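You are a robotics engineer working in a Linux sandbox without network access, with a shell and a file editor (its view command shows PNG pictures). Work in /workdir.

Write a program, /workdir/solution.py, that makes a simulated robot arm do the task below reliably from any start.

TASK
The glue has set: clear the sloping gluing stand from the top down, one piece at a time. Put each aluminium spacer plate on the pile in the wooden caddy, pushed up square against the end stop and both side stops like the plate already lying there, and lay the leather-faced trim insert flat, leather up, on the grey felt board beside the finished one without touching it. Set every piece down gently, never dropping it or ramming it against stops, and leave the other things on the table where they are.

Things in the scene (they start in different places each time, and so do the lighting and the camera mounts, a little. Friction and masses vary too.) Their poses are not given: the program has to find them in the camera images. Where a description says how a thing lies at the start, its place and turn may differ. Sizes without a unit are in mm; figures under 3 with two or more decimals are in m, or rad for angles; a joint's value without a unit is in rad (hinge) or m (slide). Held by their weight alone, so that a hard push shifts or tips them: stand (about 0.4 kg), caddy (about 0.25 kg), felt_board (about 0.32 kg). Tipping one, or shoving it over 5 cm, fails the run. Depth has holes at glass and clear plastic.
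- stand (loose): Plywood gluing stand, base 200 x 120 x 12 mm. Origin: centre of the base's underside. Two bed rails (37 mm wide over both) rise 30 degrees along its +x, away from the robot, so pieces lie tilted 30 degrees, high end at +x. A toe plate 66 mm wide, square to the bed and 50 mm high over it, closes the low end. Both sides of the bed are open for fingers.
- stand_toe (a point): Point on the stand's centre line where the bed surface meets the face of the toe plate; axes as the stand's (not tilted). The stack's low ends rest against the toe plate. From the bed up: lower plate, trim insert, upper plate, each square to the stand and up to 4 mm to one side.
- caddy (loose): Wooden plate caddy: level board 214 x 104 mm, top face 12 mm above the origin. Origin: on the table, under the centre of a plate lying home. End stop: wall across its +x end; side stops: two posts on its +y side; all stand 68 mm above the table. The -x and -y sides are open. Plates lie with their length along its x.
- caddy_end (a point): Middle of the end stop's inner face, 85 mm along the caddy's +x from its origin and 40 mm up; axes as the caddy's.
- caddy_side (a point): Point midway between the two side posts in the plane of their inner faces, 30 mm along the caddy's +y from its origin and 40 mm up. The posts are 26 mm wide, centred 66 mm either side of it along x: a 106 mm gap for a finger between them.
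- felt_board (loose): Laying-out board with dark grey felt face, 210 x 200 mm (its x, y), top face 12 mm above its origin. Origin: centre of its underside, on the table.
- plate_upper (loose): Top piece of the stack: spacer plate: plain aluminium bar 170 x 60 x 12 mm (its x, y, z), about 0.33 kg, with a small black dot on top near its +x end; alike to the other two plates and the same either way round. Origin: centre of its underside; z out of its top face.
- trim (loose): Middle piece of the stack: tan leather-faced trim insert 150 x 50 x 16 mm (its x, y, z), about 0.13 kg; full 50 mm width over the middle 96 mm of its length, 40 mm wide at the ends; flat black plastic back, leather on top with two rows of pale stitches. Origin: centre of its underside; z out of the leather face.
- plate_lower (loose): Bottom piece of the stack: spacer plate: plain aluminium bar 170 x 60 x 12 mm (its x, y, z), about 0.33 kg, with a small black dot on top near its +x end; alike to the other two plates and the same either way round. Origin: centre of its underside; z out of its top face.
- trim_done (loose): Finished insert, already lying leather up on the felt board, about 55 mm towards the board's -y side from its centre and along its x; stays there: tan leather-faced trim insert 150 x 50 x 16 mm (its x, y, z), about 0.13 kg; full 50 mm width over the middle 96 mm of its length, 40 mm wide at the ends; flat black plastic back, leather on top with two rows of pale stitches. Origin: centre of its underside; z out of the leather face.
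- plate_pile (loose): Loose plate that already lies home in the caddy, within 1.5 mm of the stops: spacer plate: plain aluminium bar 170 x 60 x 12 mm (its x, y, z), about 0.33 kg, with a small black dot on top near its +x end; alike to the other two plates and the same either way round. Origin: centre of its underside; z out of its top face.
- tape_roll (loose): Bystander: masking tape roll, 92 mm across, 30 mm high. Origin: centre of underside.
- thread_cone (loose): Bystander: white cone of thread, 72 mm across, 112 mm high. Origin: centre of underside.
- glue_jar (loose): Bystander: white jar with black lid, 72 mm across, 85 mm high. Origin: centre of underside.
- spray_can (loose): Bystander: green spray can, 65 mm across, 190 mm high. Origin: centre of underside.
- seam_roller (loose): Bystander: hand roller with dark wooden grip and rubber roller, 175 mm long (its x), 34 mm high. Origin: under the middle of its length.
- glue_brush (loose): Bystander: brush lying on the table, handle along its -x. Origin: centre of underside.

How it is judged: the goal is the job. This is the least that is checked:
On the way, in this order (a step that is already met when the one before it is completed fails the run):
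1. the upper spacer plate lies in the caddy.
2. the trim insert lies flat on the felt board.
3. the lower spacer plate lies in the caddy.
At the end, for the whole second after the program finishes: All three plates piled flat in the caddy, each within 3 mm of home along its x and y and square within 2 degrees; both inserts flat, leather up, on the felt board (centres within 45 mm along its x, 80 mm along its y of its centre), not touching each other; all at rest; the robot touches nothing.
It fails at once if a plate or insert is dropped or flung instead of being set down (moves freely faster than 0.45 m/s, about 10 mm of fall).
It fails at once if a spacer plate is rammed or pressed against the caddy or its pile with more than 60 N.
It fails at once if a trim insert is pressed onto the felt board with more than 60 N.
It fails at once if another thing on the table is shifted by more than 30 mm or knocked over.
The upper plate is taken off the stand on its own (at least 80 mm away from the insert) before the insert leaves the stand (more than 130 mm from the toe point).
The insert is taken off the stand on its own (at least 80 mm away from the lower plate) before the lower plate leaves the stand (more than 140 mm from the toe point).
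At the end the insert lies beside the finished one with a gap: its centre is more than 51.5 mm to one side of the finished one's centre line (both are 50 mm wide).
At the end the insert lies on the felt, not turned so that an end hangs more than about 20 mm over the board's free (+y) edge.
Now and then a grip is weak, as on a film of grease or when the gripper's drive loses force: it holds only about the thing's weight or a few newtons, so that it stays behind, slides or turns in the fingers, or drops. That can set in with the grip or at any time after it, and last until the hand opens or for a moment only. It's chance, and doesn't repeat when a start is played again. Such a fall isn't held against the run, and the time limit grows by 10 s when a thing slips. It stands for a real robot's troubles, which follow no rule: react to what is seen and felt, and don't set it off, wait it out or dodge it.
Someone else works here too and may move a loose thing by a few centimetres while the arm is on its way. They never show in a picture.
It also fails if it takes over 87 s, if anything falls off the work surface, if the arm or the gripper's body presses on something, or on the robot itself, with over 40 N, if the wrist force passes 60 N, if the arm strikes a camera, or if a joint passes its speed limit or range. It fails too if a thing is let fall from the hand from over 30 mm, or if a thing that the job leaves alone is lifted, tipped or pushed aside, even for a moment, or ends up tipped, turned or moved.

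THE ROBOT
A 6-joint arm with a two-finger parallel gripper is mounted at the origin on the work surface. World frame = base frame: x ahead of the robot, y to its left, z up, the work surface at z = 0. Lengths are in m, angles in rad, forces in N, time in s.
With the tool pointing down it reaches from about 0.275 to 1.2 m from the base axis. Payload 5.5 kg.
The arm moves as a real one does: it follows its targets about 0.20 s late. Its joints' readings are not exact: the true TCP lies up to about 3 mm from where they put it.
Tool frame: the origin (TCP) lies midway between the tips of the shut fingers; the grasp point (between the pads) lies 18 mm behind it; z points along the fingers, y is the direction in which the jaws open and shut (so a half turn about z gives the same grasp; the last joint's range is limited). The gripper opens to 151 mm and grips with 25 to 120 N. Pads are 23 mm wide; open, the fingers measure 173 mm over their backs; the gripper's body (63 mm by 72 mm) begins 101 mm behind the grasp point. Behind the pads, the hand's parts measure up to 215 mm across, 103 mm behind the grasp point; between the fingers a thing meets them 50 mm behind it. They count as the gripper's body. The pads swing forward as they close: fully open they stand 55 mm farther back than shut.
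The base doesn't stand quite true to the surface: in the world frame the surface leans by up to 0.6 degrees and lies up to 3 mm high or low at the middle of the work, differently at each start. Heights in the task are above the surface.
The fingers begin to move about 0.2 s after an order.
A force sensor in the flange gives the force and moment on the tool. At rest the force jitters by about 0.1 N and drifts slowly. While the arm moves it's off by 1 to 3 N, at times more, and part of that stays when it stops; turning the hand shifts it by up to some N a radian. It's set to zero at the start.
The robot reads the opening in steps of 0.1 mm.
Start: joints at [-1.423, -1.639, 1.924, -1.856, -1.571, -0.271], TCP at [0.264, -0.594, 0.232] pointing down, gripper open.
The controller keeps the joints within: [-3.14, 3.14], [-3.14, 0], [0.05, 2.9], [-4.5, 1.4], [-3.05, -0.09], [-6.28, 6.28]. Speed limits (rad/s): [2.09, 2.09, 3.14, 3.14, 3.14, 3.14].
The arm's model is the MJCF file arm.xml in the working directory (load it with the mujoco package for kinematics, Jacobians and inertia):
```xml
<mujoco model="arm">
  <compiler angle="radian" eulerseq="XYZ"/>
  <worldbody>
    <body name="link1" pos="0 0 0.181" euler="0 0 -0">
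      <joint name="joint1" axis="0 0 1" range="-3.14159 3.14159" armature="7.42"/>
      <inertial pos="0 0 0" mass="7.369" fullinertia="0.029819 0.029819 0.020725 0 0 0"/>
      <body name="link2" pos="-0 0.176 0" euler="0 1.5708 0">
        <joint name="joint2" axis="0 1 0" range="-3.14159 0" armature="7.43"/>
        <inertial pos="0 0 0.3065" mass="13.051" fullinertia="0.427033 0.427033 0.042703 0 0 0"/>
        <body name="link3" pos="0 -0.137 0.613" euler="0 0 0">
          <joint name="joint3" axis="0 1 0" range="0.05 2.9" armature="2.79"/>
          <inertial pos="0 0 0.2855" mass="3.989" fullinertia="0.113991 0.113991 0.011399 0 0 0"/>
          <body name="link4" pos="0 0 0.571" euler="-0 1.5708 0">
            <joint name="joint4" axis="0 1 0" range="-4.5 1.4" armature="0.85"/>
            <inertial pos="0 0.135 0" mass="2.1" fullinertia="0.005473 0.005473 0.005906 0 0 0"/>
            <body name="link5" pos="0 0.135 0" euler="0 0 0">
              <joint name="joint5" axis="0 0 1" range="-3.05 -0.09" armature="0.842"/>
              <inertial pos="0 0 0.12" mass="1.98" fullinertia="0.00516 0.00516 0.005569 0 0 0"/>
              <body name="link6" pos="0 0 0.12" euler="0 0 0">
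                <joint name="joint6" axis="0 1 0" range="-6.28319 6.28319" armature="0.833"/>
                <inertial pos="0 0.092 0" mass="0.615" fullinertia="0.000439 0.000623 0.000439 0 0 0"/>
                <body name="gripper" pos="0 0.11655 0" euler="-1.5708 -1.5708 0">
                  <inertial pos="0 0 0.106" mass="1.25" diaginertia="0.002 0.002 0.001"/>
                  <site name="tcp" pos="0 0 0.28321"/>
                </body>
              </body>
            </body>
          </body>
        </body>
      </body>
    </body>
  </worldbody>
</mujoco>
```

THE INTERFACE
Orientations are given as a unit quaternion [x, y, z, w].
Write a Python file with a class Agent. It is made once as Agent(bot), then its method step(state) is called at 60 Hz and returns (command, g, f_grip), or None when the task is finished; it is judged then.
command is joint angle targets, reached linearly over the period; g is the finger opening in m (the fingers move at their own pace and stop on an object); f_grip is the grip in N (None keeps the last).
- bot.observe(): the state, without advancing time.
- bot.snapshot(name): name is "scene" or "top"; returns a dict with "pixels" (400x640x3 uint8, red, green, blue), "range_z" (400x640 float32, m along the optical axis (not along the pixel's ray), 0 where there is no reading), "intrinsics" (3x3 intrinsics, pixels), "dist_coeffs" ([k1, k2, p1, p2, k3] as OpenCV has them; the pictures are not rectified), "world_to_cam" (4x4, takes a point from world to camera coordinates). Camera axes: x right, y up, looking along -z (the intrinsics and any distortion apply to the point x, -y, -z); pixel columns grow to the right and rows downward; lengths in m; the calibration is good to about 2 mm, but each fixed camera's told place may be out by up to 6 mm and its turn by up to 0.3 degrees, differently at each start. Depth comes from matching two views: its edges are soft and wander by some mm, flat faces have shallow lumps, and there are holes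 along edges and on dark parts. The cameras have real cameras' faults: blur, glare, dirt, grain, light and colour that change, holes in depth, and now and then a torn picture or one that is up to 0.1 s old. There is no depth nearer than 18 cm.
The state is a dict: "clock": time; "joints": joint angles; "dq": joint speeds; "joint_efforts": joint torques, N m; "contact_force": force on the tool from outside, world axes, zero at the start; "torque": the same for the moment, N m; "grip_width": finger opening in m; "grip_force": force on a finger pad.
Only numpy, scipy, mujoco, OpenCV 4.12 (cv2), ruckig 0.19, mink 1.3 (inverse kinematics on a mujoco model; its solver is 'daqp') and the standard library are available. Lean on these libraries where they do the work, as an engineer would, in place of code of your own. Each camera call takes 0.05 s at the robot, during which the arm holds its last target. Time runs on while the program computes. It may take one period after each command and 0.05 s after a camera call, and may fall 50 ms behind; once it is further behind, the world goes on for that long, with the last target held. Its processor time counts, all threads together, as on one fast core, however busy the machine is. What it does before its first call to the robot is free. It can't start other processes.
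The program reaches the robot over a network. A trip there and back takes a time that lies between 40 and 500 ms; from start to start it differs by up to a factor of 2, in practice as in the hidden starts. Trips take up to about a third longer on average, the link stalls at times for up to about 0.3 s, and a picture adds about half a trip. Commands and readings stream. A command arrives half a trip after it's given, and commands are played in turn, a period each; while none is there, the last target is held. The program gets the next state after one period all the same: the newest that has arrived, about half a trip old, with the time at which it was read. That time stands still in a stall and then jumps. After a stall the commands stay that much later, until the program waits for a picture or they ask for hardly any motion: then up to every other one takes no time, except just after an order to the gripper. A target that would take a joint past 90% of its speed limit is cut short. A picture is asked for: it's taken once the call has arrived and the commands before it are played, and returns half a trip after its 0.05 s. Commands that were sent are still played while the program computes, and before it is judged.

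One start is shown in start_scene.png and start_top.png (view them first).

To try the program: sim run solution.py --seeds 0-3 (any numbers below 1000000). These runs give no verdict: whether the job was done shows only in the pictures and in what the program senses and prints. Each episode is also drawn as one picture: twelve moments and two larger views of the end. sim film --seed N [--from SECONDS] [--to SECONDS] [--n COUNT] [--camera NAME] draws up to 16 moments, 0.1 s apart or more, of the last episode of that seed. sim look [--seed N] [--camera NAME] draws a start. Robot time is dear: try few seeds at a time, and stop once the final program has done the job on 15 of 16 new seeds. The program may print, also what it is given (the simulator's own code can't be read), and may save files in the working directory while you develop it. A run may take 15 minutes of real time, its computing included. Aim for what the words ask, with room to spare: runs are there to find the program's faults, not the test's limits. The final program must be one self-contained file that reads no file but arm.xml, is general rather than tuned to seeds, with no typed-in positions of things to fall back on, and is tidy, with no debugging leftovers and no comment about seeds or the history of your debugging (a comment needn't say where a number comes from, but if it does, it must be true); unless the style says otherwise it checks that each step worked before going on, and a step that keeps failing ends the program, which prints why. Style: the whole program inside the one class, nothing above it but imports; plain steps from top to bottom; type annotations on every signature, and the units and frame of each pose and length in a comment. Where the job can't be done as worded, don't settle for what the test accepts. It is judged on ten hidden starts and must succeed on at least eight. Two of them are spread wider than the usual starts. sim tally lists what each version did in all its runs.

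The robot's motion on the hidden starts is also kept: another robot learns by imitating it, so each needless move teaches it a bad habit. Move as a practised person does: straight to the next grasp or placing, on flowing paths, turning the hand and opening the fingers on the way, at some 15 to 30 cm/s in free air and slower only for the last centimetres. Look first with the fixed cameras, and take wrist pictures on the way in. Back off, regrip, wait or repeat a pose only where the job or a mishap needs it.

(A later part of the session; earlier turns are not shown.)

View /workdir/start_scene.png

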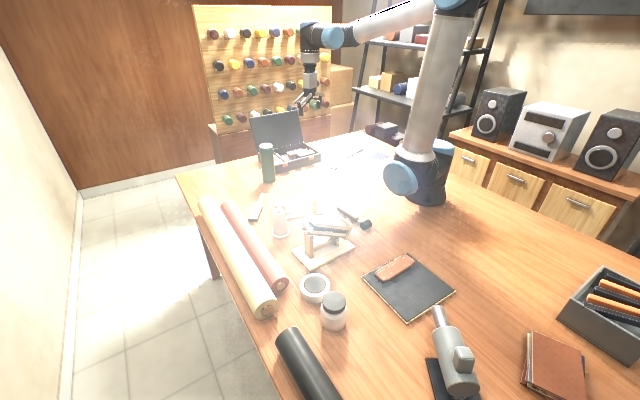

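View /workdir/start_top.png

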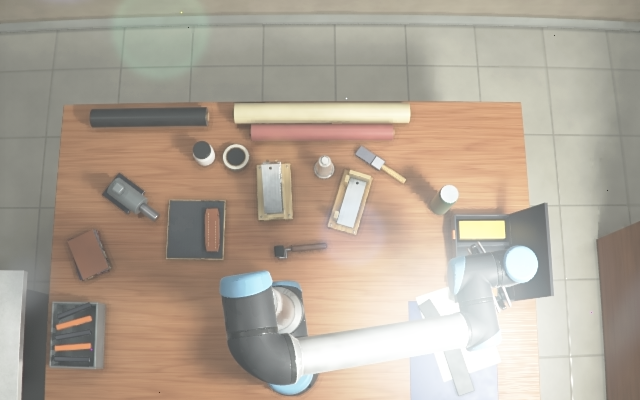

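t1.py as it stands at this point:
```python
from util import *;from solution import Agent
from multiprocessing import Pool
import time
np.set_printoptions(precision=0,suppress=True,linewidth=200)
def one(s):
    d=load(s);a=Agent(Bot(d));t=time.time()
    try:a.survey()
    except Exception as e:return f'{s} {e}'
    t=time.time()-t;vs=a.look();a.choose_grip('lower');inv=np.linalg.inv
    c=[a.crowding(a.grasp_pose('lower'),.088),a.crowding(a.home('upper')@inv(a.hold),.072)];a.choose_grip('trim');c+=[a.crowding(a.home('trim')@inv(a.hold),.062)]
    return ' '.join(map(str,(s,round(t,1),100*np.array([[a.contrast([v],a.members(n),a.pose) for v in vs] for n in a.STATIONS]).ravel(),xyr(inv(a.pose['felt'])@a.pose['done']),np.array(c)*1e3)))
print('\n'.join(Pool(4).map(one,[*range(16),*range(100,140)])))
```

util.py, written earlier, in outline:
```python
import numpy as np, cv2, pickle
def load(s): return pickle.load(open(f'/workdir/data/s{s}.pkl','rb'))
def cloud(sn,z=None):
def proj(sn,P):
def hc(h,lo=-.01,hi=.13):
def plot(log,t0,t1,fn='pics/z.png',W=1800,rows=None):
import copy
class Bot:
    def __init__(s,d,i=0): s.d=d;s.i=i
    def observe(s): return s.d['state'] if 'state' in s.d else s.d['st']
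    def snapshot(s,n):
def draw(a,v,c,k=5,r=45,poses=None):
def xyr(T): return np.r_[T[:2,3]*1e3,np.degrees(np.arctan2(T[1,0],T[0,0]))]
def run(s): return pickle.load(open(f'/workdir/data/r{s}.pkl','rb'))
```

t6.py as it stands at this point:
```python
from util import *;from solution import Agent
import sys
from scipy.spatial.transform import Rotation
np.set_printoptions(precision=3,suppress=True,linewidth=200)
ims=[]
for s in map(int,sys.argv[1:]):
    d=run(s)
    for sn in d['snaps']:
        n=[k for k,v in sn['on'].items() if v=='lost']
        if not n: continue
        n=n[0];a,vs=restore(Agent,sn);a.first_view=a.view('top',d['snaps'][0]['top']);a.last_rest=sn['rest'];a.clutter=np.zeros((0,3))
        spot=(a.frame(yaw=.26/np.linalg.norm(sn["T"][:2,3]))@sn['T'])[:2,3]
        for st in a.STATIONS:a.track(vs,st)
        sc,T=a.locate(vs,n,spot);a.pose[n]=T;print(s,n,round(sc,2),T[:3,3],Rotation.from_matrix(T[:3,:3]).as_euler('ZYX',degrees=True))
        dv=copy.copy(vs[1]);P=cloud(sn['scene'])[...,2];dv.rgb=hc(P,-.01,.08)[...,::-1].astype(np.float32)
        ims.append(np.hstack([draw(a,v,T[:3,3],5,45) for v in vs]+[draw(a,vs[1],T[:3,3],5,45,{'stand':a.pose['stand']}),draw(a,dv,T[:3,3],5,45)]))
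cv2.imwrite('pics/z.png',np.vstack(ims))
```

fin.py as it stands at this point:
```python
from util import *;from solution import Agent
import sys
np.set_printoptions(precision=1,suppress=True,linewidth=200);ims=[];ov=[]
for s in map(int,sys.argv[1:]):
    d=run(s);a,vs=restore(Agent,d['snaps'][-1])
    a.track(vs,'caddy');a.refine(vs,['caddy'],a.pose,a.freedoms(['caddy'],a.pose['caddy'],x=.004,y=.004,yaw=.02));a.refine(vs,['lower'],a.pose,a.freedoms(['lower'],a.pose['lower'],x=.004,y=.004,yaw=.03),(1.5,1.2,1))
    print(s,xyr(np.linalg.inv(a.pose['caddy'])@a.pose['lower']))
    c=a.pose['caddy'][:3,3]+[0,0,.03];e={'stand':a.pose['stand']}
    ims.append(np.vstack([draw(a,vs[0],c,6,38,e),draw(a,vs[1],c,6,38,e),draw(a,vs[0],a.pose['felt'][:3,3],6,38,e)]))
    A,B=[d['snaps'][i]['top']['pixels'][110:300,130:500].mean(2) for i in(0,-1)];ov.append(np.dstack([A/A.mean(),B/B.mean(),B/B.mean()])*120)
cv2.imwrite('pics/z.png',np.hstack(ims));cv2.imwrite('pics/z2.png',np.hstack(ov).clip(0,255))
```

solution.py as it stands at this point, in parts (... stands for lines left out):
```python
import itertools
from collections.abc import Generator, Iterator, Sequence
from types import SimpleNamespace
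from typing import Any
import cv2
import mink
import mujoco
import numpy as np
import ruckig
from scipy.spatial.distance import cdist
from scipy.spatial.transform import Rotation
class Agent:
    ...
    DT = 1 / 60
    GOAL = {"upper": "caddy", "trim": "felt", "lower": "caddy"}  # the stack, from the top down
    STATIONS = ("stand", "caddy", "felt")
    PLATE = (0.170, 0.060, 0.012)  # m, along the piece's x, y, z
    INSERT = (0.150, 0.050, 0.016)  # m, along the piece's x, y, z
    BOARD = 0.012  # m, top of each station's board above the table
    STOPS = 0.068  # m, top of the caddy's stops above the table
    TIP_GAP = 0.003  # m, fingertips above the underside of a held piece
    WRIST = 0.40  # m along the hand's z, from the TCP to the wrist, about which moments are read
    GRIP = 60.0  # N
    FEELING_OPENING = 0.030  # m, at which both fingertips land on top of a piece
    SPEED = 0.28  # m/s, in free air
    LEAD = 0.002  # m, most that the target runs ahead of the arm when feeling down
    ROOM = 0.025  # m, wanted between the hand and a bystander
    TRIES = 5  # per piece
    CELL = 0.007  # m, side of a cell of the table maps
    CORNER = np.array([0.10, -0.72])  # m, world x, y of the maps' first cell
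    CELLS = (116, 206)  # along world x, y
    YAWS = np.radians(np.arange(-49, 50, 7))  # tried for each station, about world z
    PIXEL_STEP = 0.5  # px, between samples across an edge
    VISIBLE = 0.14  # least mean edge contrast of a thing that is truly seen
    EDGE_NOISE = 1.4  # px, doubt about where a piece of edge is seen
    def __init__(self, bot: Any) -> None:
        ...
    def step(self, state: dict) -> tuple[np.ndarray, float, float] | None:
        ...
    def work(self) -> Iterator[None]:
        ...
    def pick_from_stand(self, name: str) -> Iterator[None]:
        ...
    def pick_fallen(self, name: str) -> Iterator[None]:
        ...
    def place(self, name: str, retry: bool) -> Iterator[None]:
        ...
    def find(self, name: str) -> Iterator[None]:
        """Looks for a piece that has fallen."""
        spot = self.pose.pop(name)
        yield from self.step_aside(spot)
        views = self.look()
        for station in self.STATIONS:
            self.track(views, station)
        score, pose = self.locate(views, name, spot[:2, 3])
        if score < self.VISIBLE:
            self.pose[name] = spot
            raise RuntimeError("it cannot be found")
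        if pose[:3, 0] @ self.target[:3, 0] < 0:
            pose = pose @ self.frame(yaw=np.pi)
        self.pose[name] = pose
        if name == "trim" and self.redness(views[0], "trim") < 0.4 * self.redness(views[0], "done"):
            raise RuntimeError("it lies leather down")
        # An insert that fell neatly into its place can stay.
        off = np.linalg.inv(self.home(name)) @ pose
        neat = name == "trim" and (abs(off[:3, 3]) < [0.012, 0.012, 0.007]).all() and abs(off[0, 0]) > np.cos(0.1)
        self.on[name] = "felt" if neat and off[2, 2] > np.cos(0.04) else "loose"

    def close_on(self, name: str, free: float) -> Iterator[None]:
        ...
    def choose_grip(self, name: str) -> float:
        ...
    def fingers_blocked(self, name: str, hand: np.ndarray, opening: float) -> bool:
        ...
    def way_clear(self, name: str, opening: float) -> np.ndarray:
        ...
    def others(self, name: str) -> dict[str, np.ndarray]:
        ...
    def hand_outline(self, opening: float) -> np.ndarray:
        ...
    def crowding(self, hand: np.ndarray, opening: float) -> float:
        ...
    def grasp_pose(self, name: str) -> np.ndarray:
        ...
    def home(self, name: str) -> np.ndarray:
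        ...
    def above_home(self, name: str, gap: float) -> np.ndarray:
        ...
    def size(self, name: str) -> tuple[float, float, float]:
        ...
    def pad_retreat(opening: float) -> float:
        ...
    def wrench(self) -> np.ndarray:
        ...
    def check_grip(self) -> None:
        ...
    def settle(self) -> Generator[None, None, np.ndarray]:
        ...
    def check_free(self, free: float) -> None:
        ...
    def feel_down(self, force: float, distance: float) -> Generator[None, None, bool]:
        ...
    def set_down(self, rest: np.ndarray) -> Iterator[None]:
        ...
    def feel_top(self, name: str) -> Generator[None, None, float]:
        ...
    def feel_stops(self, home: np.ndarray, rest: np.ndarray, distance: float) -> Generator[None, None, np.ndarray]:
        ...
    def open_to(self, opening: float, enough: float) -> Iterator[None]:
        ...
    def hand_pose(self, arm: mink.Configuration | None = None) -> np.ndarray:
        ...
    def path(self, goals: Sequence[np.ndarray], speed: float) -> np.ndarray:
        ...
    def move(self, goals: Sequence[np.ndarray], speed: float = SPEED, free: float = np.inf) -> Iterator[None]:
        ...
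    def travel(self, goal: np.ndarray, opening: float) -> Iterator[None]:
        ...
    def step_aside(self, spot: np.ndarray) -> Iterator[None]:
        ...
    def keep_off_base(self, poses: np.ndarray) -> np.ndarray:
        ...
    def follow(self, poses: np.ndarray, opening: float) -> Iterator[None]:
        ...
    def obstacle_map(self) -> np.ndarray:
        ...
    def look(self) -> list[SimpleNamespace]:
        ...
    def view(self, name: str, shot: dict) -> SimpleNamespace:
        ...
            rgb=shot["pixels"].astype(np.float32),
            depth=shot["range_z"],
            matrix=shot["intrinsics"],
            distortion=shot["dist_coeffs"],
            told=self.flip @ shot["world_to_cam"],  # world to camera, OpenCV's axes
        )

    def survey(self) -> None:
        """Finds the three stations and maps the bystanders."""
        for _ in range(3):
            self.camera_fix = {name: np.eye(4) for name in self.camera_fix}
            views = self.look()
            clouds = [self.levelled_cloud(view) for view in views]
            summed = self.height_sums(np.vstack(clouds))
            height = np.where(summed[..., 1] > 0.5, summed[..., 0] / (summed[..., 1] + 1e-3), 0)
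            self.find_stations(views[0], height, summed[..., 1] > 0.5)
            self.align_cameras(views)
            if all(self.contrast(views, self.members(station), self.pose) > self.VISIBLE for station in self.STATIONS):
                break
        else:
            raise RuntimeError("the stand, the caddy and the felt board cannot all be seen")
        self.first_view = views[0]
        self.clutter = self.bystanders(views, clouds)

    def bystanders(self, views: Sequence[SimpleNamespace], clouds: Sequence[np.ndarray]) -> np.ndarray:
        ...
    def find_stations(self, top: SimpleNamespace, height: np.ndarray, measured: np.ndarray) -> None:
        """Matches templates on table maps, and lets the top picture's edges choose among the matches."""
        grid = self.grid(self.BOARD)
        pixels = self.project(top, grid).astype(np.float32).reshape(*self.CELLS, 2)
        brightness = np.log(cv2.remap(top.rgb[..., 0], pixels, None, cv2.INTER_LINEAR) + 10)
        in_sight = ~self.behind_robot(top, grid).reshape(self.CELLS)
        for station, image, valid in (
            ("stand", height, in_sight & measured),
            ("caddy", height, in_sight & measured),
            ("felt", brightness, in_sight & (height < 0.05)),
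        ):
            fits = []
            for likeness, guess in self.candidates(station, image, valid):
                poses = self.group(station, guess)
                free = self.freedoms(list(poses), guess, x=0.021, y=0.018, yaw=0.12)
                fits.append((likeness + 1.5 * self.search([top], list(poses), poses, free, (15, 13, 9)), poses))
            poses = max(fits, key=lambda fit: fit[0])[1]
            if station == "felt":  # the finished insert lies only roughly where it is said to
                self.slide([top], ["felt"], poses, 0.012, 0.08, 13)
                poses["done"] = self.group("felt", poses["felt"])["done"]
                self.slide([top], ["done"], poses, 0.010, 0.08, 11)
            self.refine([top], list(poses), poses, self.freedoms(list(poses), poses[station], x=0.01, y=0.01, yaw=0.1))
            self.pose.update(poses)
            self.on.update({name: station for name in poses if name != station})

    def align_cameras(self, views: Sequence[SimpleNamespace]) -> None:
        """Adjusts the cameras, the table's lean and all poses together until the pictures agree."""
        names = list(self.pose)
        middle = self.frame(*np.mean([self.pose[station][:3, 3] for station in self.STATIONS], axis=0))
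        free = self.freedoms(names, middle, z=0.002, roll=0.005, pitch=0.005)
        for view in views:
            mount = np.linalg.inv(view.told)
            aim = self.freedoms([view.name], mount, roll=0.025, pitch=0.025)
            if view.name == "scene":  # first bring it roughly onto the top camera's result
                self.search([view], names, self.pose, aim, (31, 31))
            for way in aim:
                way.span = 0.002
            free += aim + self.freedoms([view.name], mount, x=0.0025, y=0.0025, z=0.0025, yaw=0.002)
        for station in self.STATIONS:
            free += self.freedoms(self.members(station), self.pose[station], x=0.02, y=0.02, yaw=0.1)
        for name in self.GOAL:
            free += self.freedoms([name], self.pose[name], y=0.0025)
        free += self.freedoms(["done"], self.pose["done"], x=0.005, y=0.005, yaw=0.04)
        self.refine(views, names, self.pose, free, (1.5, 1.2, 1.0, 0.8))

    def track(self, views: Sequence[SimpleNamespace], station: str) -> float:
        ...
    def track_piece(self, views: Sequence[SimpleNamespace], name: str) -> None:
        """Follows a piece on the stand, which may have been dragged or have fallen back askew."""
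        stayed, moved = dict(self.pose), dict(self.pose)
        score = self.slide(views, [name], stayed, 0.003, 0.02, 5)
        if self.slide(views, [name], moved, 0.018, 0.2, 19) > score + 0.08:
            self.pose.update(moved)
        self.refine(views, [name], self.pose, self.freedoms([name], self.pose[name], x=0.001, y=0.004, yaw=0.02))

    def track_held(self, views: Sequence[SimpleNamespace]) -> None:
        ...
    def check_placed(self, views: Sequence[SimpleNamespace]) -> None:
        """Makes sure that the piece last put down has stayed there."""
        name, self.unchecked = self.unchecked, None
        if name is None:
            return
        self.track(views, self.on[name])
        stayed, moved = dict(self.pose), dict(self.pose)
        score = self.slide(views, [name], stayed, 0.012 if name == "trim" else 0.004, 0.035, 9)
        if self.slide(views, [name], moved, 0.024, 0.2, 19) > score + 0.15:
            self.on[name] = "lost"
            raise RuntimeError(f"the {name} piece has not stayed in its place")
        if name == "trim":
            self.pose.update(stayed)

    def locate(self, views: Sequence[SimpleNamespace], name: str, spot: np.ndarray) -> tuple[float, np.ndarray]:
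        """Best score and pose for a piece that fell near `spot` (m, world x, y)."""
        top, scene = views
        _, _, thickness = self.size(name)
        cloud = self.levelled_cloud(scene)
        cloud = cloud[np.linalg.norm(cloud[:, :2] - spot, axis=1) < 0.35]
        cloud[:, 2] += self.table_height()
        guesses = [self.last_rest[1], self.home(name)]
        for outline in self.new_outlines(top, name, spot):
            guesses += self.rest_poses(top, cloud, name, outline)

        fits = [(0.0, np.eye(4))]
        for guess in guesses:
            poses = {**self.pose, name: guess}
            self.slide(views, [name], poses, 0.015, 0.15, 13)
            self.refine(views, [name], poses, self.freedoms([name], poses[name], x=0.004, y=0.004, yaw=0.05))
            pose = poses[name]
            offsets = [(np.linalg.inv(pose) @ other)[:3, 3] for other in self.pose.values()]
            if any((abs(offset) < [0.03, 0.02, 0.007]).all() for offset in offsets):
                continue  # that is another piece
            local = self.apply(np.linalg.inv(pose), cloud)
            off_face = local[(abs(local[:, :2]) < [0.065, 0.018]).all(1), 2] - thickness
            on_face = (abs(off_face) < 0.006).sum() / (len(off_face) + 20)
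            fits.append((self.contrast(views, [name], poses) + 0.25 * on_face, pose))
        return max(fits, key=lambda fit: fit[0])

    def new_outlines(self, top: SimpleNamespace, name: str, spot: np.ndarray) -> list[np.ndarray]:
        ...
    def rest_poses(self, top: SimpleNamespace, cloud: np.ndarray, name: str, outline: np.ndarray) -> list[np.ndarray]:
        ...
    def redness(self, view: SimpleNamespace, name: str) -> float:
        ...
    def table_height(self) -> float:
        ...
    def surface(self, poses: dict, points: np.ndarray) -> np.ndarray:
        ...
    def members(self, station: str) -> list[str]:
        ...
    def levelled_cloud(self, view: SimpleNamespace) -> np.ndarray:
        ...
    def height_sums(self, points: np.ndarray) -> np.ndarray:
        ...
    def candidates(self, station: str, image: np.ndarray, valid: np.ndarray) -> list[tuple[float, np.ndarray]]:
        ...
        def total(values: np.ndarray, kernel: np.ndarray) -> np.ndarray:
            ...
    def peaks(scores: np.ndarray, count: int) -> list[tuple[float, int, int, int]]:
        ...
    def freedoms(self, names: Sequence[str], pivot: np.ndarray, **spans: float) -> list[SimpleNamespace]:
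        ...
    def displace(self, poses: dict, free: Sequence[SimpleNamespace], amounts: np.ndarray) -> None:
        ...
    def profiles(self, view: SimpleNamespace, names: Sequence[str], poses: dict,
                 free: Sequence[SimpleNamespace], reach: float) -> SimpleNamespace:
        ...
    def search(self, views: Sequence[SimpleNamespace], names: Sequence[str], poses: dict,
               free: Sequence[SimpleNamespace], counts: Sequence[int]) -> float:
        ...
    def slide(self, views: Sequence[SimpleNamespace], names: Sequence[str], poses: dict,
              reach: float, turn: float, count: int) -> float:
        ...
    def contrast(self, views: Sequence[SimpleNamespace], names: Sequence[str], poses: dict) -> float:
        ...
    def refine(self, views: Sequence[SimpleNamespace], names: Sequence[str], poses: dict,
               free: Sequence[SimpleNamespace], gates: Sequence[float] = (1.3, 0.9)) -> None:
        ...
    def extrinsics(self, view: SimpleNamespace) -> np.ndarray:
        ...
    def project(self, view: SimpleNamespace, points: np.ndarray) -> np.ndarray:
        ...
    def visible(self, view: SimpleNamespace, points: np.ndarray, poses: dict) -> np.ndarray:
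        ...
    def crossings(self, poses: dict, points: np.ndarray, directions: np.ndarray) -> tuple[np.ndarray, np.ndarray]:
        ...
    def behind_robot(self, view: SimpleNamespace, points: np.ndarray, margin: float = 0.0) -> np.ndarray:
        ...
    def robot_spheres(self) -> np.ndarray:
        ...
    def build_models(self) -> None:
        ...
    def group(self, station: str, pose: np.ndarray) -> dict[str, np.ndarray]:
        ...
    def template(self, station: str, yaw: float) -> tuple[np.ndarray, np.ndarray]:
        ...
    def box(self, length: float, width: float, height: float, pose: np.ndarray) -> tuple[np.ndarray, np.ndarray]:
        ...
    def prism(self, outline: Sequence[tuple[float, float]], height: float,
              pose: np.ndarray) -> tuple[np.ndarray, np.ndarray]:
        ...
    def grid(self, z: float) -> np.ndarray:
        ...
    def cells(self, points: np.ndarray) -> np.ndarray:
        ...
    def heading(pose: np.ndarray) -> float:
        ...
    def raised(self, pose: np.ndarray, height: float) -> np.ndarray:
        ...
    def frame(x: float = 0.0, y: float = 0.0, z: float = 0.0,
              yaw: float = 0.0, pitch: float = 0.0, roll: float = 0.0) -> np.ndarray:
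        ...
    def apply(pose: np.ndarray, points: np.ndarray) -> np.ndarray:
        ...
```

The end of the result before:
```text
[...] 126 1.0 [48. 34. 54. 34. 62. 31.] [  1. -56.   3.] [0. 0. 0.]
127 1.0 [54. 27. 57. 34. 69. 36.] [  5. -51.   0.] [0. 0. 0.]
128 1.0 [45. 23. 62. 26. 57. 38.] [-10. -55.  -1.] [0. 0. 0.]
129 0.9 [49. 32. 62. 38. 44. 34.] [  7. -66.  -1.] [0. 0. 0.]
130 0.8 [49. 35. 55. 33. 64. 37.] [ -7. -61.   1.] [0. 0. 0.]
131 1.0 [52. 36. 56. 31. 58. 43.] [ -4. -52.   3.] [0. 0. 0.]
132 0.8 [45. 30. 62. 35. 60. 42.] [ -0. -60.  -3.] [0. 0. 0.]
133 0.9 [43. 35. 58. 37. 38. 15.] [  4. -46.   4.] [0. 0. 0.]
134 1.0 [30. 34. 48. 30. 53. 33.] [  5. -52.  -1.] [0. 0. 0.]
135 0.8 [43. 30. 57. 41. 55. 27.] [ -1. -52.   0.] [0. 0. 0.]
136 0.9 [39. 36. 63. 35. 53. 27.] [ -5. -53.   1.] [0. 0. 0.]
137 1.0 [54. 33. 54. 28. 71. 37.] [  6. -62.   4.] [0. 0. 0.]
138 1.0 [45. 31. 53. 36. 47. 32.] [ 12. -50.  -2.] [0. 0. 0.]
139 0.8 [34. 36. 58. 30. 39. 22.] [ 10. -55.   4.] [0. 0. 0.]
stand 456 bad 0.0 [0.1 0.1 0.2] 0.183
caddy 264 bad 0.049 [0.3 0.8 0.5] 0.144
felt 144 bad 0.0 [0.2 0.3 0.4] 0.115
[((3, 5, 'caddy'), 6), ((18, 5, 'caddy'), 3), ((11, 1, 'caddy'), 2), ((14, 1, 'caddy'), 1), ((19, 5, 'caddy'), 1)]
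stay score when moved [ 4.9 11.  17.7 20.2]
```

```bash
cd /workdir; python - <<'E'
s=open('solution.py').read()
def rep(a,b):
    global s
    assert s.count(a)==1,(s.count(a),a);s=s.replace(a,b)
rep('''            if station == "felt":  # the finished insert lies only roughly where it is said to
                self.slide([top], ["felt"], poses, 0.012, 0.08, 13)
                poses["done"] = self.group("felt", poses["felt"])["done"]
                self.slide([top], ["done"], poses, 0.010, 0.08, 11)
''','')
rep('''        for station in self.STATIONS:
            free += self.freedoms(self.members(station)''','''        # Shadows and the board's rim mislead one camera alone, and the insert's place is only roughly known.
        self.slide(views, ["felt"], self.pose, 0.012, 0.08, 13)
        self.pose.update(self.group("felt", self.pose["felt"]))
        self.slide(views, ["done"], self.pose, 0.014, 0.1, 15)
        for station in self.STATIONS:
            free += self.freedoms(self.members(station)''')
open('solution.py','w').write(s)
E
export OPENBLAS_NUM_THREADS=1; python t1.py | awk '{print $1,$7,$8,$9,$10,$11,$12}' | paste - - - ; python - <<'E'
from util import *;from solution import Agent
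ims=[]
for s in(4,117,121,133):
    a=Agent(Bot(load(s)));a.survey();vs=a.look();ims.append(np.vstack([draw(a,v,a.pose['felt'][:3,3],6,38) for v in vs]))
cv2.imwrite('pics/z.png',np.hstack(ims))
E
```

View /workdir/pics/z.png

```text
0 56. 35.] [ -2. -48. 2.]	1 62. 39.] [ 5. -55. -3.]	2 38. 26.] [ 12. -46. -4.]
3 57. 42.] [ 2. -57. -4.]	4 59. 21.] [ 2. -70. -0.]	5 48. 30.] [ 9. -60. 3.]
6 47. 27.] [ -8. -51. -0.]	7 60. 28.] [ 1. -56. 1.]	8 56. 40.] [ 4. -57. -2.]
9 55. 42.] [ -1. -58. -4.]	10 67. 30.] [ -3. -59. -0.]	11 57. 42.] [ 3. -60. 3.]
12 60. 31.] [ 6. -54. -2.]	13 61. 32.] [ 12. -62. 4.]	14 70. 32.] [ -8. -51. -4.]
15 65. 28.] [ 4. -59. 4.]	100 44. 19.] [ 8. -54. -1.]	101 62. 38.] [ 8. -53. 4.]
102 67. 44.] [ -9. -50. 2.]	103 51. 42.] [ 5. -53. 2.]	104 60. 35.] [ -6. -57. 3.]
105 45. 18.] [ -6. -41. -3.]	106 59. 34.] [-12. -53. 3.] [0.	107 55. 33.] [ 12. -50. -2.]
108 62. 31.] [ 11. -50. -3.]	109 60. 38.] [ -5. -51. 2.]	110 66. 29.] [ 3. -55. 2.]
111 54. 35.] [ -5. -62. 1.]	112 62. 43.] [ 0. -56. 0.]	113 59. 32.] [-10. -56. 0.] [0.
114 49. 29.] [ 1. -64. 3.]	115 61. 25.] [-12. -62. -5.] [0.	116 67. 25.] [-12. -58. -0.] [0.
117 37. 7.] [ -5. -53. -6.]	118 48. 25.] [ -5. -59. -3.]	119 41. 43.] [ 0. -58. 4.]
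120 47. 34.] [ 4. -58. -2.]	121 54. 35.] [ 5. -68. -4.]	122 63. 48.] [ 8. -59. -4.]
123 61. 21.] [-11. -55. 3.] [0.	124 68. 28.] [ -8. -58. 4.]	125 62. 35.] [-11. -53. 2.] [0.
126 62. 31.] [ 0. -57. 2.]	127 69. 36.] [ 5. -51. 0.]	128 56. 37.] [ -9. -55. -1.]
129 45. 34.] [ 7. -66. -0.]	130 64. 38.] [ -7. -62. 1.]	131 58. 44.] [ -4. -52. 2.]
132 60. 42.] [ -0. -60. -3.]	133 38. 15.] [ 4. -46. 4.]	134 53. 35.] [ 5. -52. -0.]
135 56. 27.] [ -1. -52. 0.]	136 56. 27.] [ -6. -53. 0.]	137 70. 37.] [ 6. -62. 4.]
138 47. 32.] [ 12. -51. -2.]	139 42. 22.] [ 11. -56. 5.]
```

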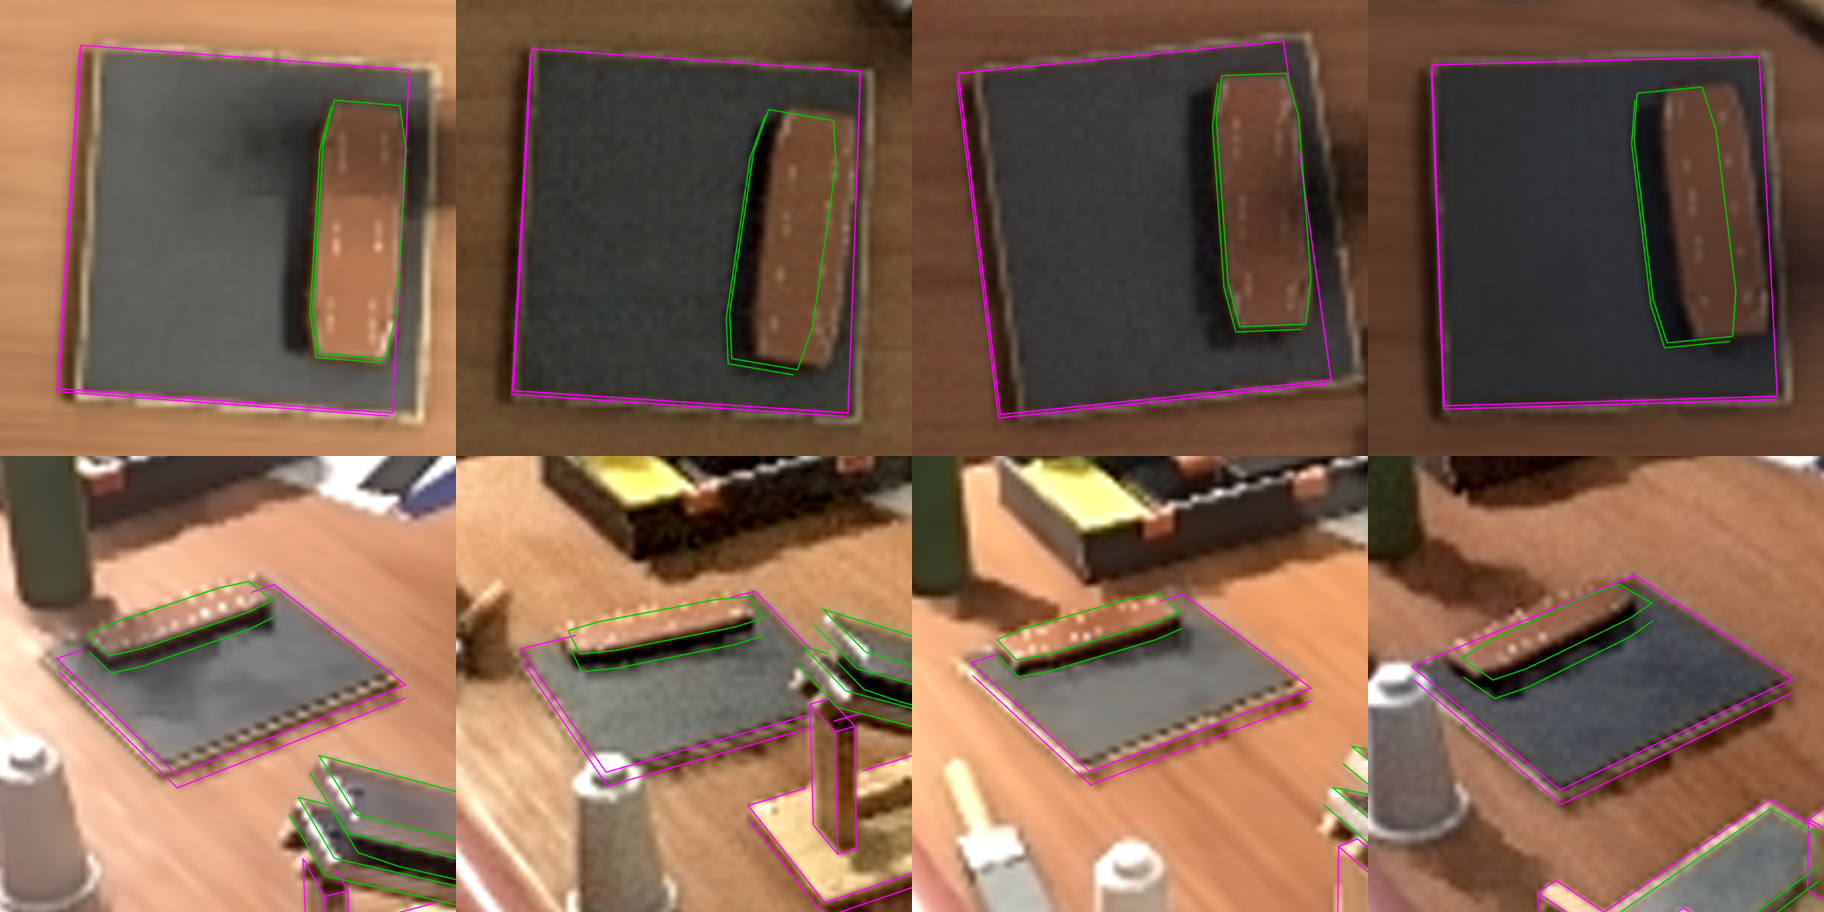

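```bash
cd /workdir; python - <<'E'
s=open('solution.py').read()
def rep(a,b):
    global s
    assert s.count(a)==1,(s.count(a),a);s=s.replace(a,b)
rep('''        # Shadows and the board's rim mislead one camera alone, and the insert's place is only roughly known.
        self.slide(views, ["felt"], self.pose, 0.012, 0.08, 13)
''','''        # Shadows look like the dark felt's edges, and the finished insert's place is only roughly known.
        self.slide(self.unshaded(views), ["felt"], self.pose, 0.018, 0.08, 19)
''')
rep('self.slide(views, ["done"]','self.slide(self.unshaded(views), ["done"]')
rep("    def survey(",'''    def unshaded(self, views: Sequence[SimpleNamespace]) -> list[SimpleNamespace]:
        """Copies of the views that show only how red or grey things are, which shadows hardly change."""
        copies = [SimpleNamespace(**vars(view)) for view in views]
        for view in copies:
            red, _, blue = cv2.split(view.rgb)
            view.rgb = cv2.merge([200 * (red - blue) / (red + blue + 20)] * 3)
        return copies

    def survey(''')
rep('''        stayed, moved = dict(self.pose), dict(self.pose)
        score = self.slide(views, [name], stayed, 0.003''','''        views = [*views, *self.unshaded(views[:1])]
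        stayed, moved = dict(self.pose), dict(self.pose)
        score = self.slide(views, [name], stayed, 0.003''')
rep('''        fits = [(0.0, np.eye(4))]
''','''        views, fits = [top, scene, *self.unshaded([top])], [(0.0, np.eye(4))]
''')
open('solution.py','w').write(s)
E
export OPENBLAS_NUM_THREADS=1; python t1.py | awk '{print $1,$7,$8,$9,$10,$11,$12}' | paste - - - ; python t6.py 20 21 22 23 24 25 27 28 29;  python - <<'E'
from util import *;from solution import Agent
np.set_printoptions(precision=1,suppress=True,linewidth=200)
ims=[]
for s in(4,117,121,133):
    a=Agent(Bot(load(s)));a.survey();vs=a.look();ims.append(np.vstack([draw(a,v,a.pose['felt'][:3,3],6,38) for v in vs]))
cv2.imwrite('pics/z.png',np.hstack(ims))
for s in range(5,20):
    o=[]
    for sn in run(s)['snaps'][1:8]:
        n=next((k for k in Agent.GOAL if sn['on'][k]=='stand'),None)
        if sn['held'] or not n: continue
        a,vs=restore(Agent,sn);a.track(vs,'stand');T=a.pose[n];a.track_piece(vs,n);o.append((n,xyr(np.linalg.inv(T)@a.pose[n])))
    print(s,*[f'{n}{e}' for n,e in o])
E
```

View /workdir/pics/z.png

```text
0 58. 36.] [ -2. -49. 2.]	1 62. 39.] [ 5. -55. -3.]	2 48. 24.] [ 9. -57. -3.]
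3 50. 45.] [ -0. -55. -4.]	4 40. 22.] [ -1. -59. -1.]	5 48. 28.] [ 10. -59. 3.]
6 49. 26.] [-10. -51. -1.] [0.	7 60. 28.] [ 0. -56. 1.]	8 55. 41.] [ 5. -57. -1.]
9 51. 40.] [ -0. -57. -4.]	10 65. 31.] [ -6. -59. -1.]	11 55. 45.] [ 3. -59. 3.]
12 55. 31.] [ 3. -54. -2.]	13 60. 38.] [ 10. -61. 5.]	14 71. 31.] [ -9. -50. -4.]
15 65. 27.] [ 3. -59. 4.]	100 44. 19.] [ 6. -54. -1.]	101 61. 38.] [ 9. -53. 5.]
102 64. 44.] [ -9. -51. 2.]	103 38. 27.] [ 3. -70. 3.]	104 60. 36.] [ -6. -57. 3.]
105 56. 36.] [ -8. -52. -1.]	106 56. 34.] [-12. -54. 4.] [0.	107 52. 29.] [ 9. -51. -2.]
108 63. 30.] [ 11. -50. -2.]	109 55. 36.] [ -7. -51. 2.]	110 65. 29.] [ 3. -55. 2.]
111 55. 31.] [ -7. -60. -1.]	112 61. 39.] [ 0. -55. 0.]	113 57. 31.] [-10. -55. 0.] [0.
114 48. 28.] [ -2. -64. 3.]	115 58. 25.] [-11. -61. -5.] [0.	116 67. 23.] [-12. -57. -0.] [0.
117 39. 25.] [ -2. -65. -4.]	118 41. 27.] [ -4. -56. -3.]	119 44. 45.] [ 6. -58. 3.]
120 43. 34.] [ 6. -58. -2.]	121 39. 31.] [ 1. -56. -3.]	122 64. 47.] [ 7. -59. -4.]
123 56. 20.] [-11. -56. 3.] [0.	124 66. 26.] [-10. -57. 4.] [0.	125 64. 33.] [-10. -52. 3.] [0.
126 56. 30.] [ -2. -56. 2.]	127 66. 35.] [ 5. -50. 0.]	128 53. 35.] [ -9. -56. -0.]
129 42. 34.] [ 7. -64. -0.]	130 63. 38.] [ -8. -61. 0.]	131 52. 34.] [ -5. -51. 2.]
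132 59. 40.] [ 1. -59. -2.]	133 45. 28.] [ 7. -61. 4.]	134 51. 31.] [ 5. -53. -0.]
135 52. 27.] [ -3. -52. 0.]	136 56. 27.] [ -6. -52. 1.]	137 66. 34.] [ 8. -61. 5.]
138 45. 32.] [ 12. -51. -3.]	139 38. 22.] [ 6. -55. 4.]	
20 upper 0.67 [ 0.474 -0.267  0.004] [ 8.492 -6.71  -0.195]
20 trim 0.64 [0.535 0.093 0.001] [9.117 0.    0.   ]
21 upper 0.82 [ 0.471 -0.119  0.001] [-31.593   0.      0.   ]
21 trim 0.62 [0.487 0.184 0.007] [-9.031 -0.175 10.61 ]
22 upper 0.75 [ 0.569 -0.059 -0.001] [10.715  0.     0.   ]
22 trim 0.58 [0.442 0.333 0.011] [2.661 0.    0.   ]
23 upper 0.78 [ 0.465  0.212 -0.001] [11.831  0.     0.   ]
23 trim 0.5 [ 0.455 -0.137  0.012] [16.112  0.     0.   ]
24 upper 0.68 [0.528 0.267 0.005] [-37.716   0.      0.   ]
24 trim 0.57 [ 0.472 -0.23   0.01 ] [-31.454   0.      0.   ]
25 upper 0.7 [ 0.5   -0.019  0.015] [-19.637  -8.749   0.139]
25 trim 0.47 [ 0.551 -0.08   0.026] [12.251  0.     0.   ]
27 trim 0.43 [ 0.424 -0.233  0.01 ] [-2.576  0.     0.   ]
28 upper 0.74 [ 0.414 -0.059  0.023] [11.028  0.     0.   ]
28 trim 0.53 [0.389 0.365 0.011] [7.164 0.    0.   ]
29 upper 0.87 [0.529 0.222 0.02 ] [8.974 0.    0.   ]
29 trim 0.5 [ 0.5   -0.288  0.013] [-4.463  0.     0.   ]
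5 upper[0.3 0.6 0. ] trim[-0.2  0.9  0. ] lower[-0.4  1.3  0.1]
6 upper[0.2 1.1 0.2] trim[-0.2 -0.9 -0. ] lower[-0.   1.2  0.1]
7 upper[ 0.1 -0.2 -0. ] trim[ 0.1  5.  -2. ] lower[-0.1  0.2 -0.1] lower[-0.2  1.3  0.1]
8 upper[0.1 0.  0. ] trim[-0.1 -2.  -0.2] lower[-0.   0.1 -0.2]
9 upper[-0.   1.3  0.1] trim[ 2.1  5.  -0. ] lower[ 0.  -0.8 -0.1]
10 upper[-0.1  0.5  0.1] trim[ 0.1 -3.3 -0.3] lower[-0.3  2.  -0. ]
11 upper[0.  0.4 0. ] trim[-0.   3.3  0.2] lower[-0.4 -0.5 -0.2]
12 upper[-0.   1.9  0.7] trim[-0.2 -2.9 -0.2] trim[-1.8 14.8 -7.1] lower[0.2 2.5 0.3]
13 upper[0.2 0.6 0.1] trim[ 0.2  1.  -0.1] lower[-0.1  1.2 -0. ]
14 upper[0.1 0.3 0.1] trim[ 0.1  0.2 -0.1] trim[-0.   4.9  1.8] lower[-0.3  0.2 -0.2]
15 upper[0.1 0.4 0.1] trim[-0.  -0.2  0.1] lower[-0.2 -1.   0.1]
16 upper[ 0.4  0.2 -0. ] trim[0.3 0.3 0.1] lower[-0.2  3.   0.1]
17 upper[0.2 0.5 0.1] trim[ 0.  -3.5 -0.3] lower[-0.5  1.4 -0.1]
18 upper[ 0.   0.5 -0.4] trim[ 0.   1.9 -0. ] lower[-0.3  0.7 -0.2]
19 upper[ 0.1 -0.4  0.1] trim[-0.1  2.1  0. ] lower[-0.1  1.  -0. ]
```

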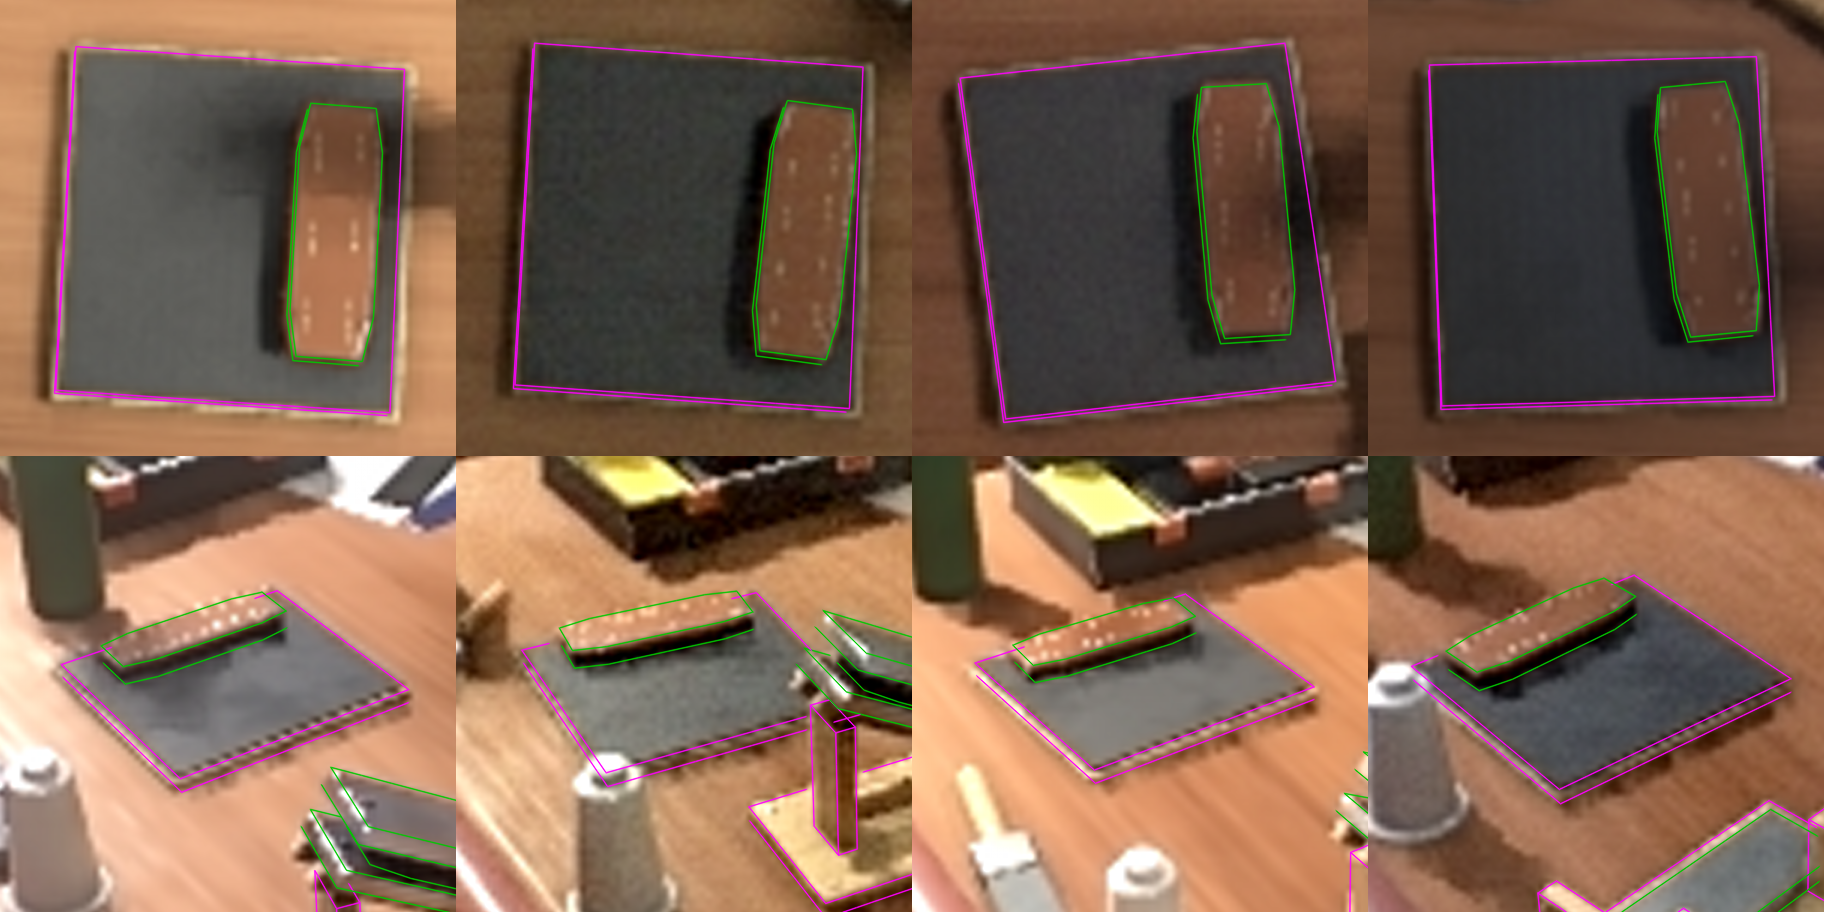

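```bash
cd /workdir; python - <<'E'
from util import *;from solution import Agent
a=Agent(Bot(load(103)));a.survey();vs=a.look();u=a.unshaded(vs)
for v in u:v.rgb=v.rgb*2+80
ims=[np.hstack([draw(a,v,a.pose['felt'][:3,3],6,38) for v in vs+u])]
for s,k in((12,4),(7,3),(9,3)):
    a,vs=restore(Agent,run(s)['snaps'][k]);a.track(vs,'stand');a.track_piece(vs,'trim');c=a.pose['trim'][:3,3];u=a.unshaded(vs)
    for v in u:v.rgb=v.rgb*2+80
    ims.append(cv2.resize(np.hstack([draw(a,vs[0],c,8,28,{'felt':a.pose['felt']})]+[draw(a,v,c,8,28) for v in (vs[0],u[0],vs[1])]),(1824,456)))
cv2.imwrite('pics/z.png',np.vstack(ims))
E
```

View /workdir/pics/z.png

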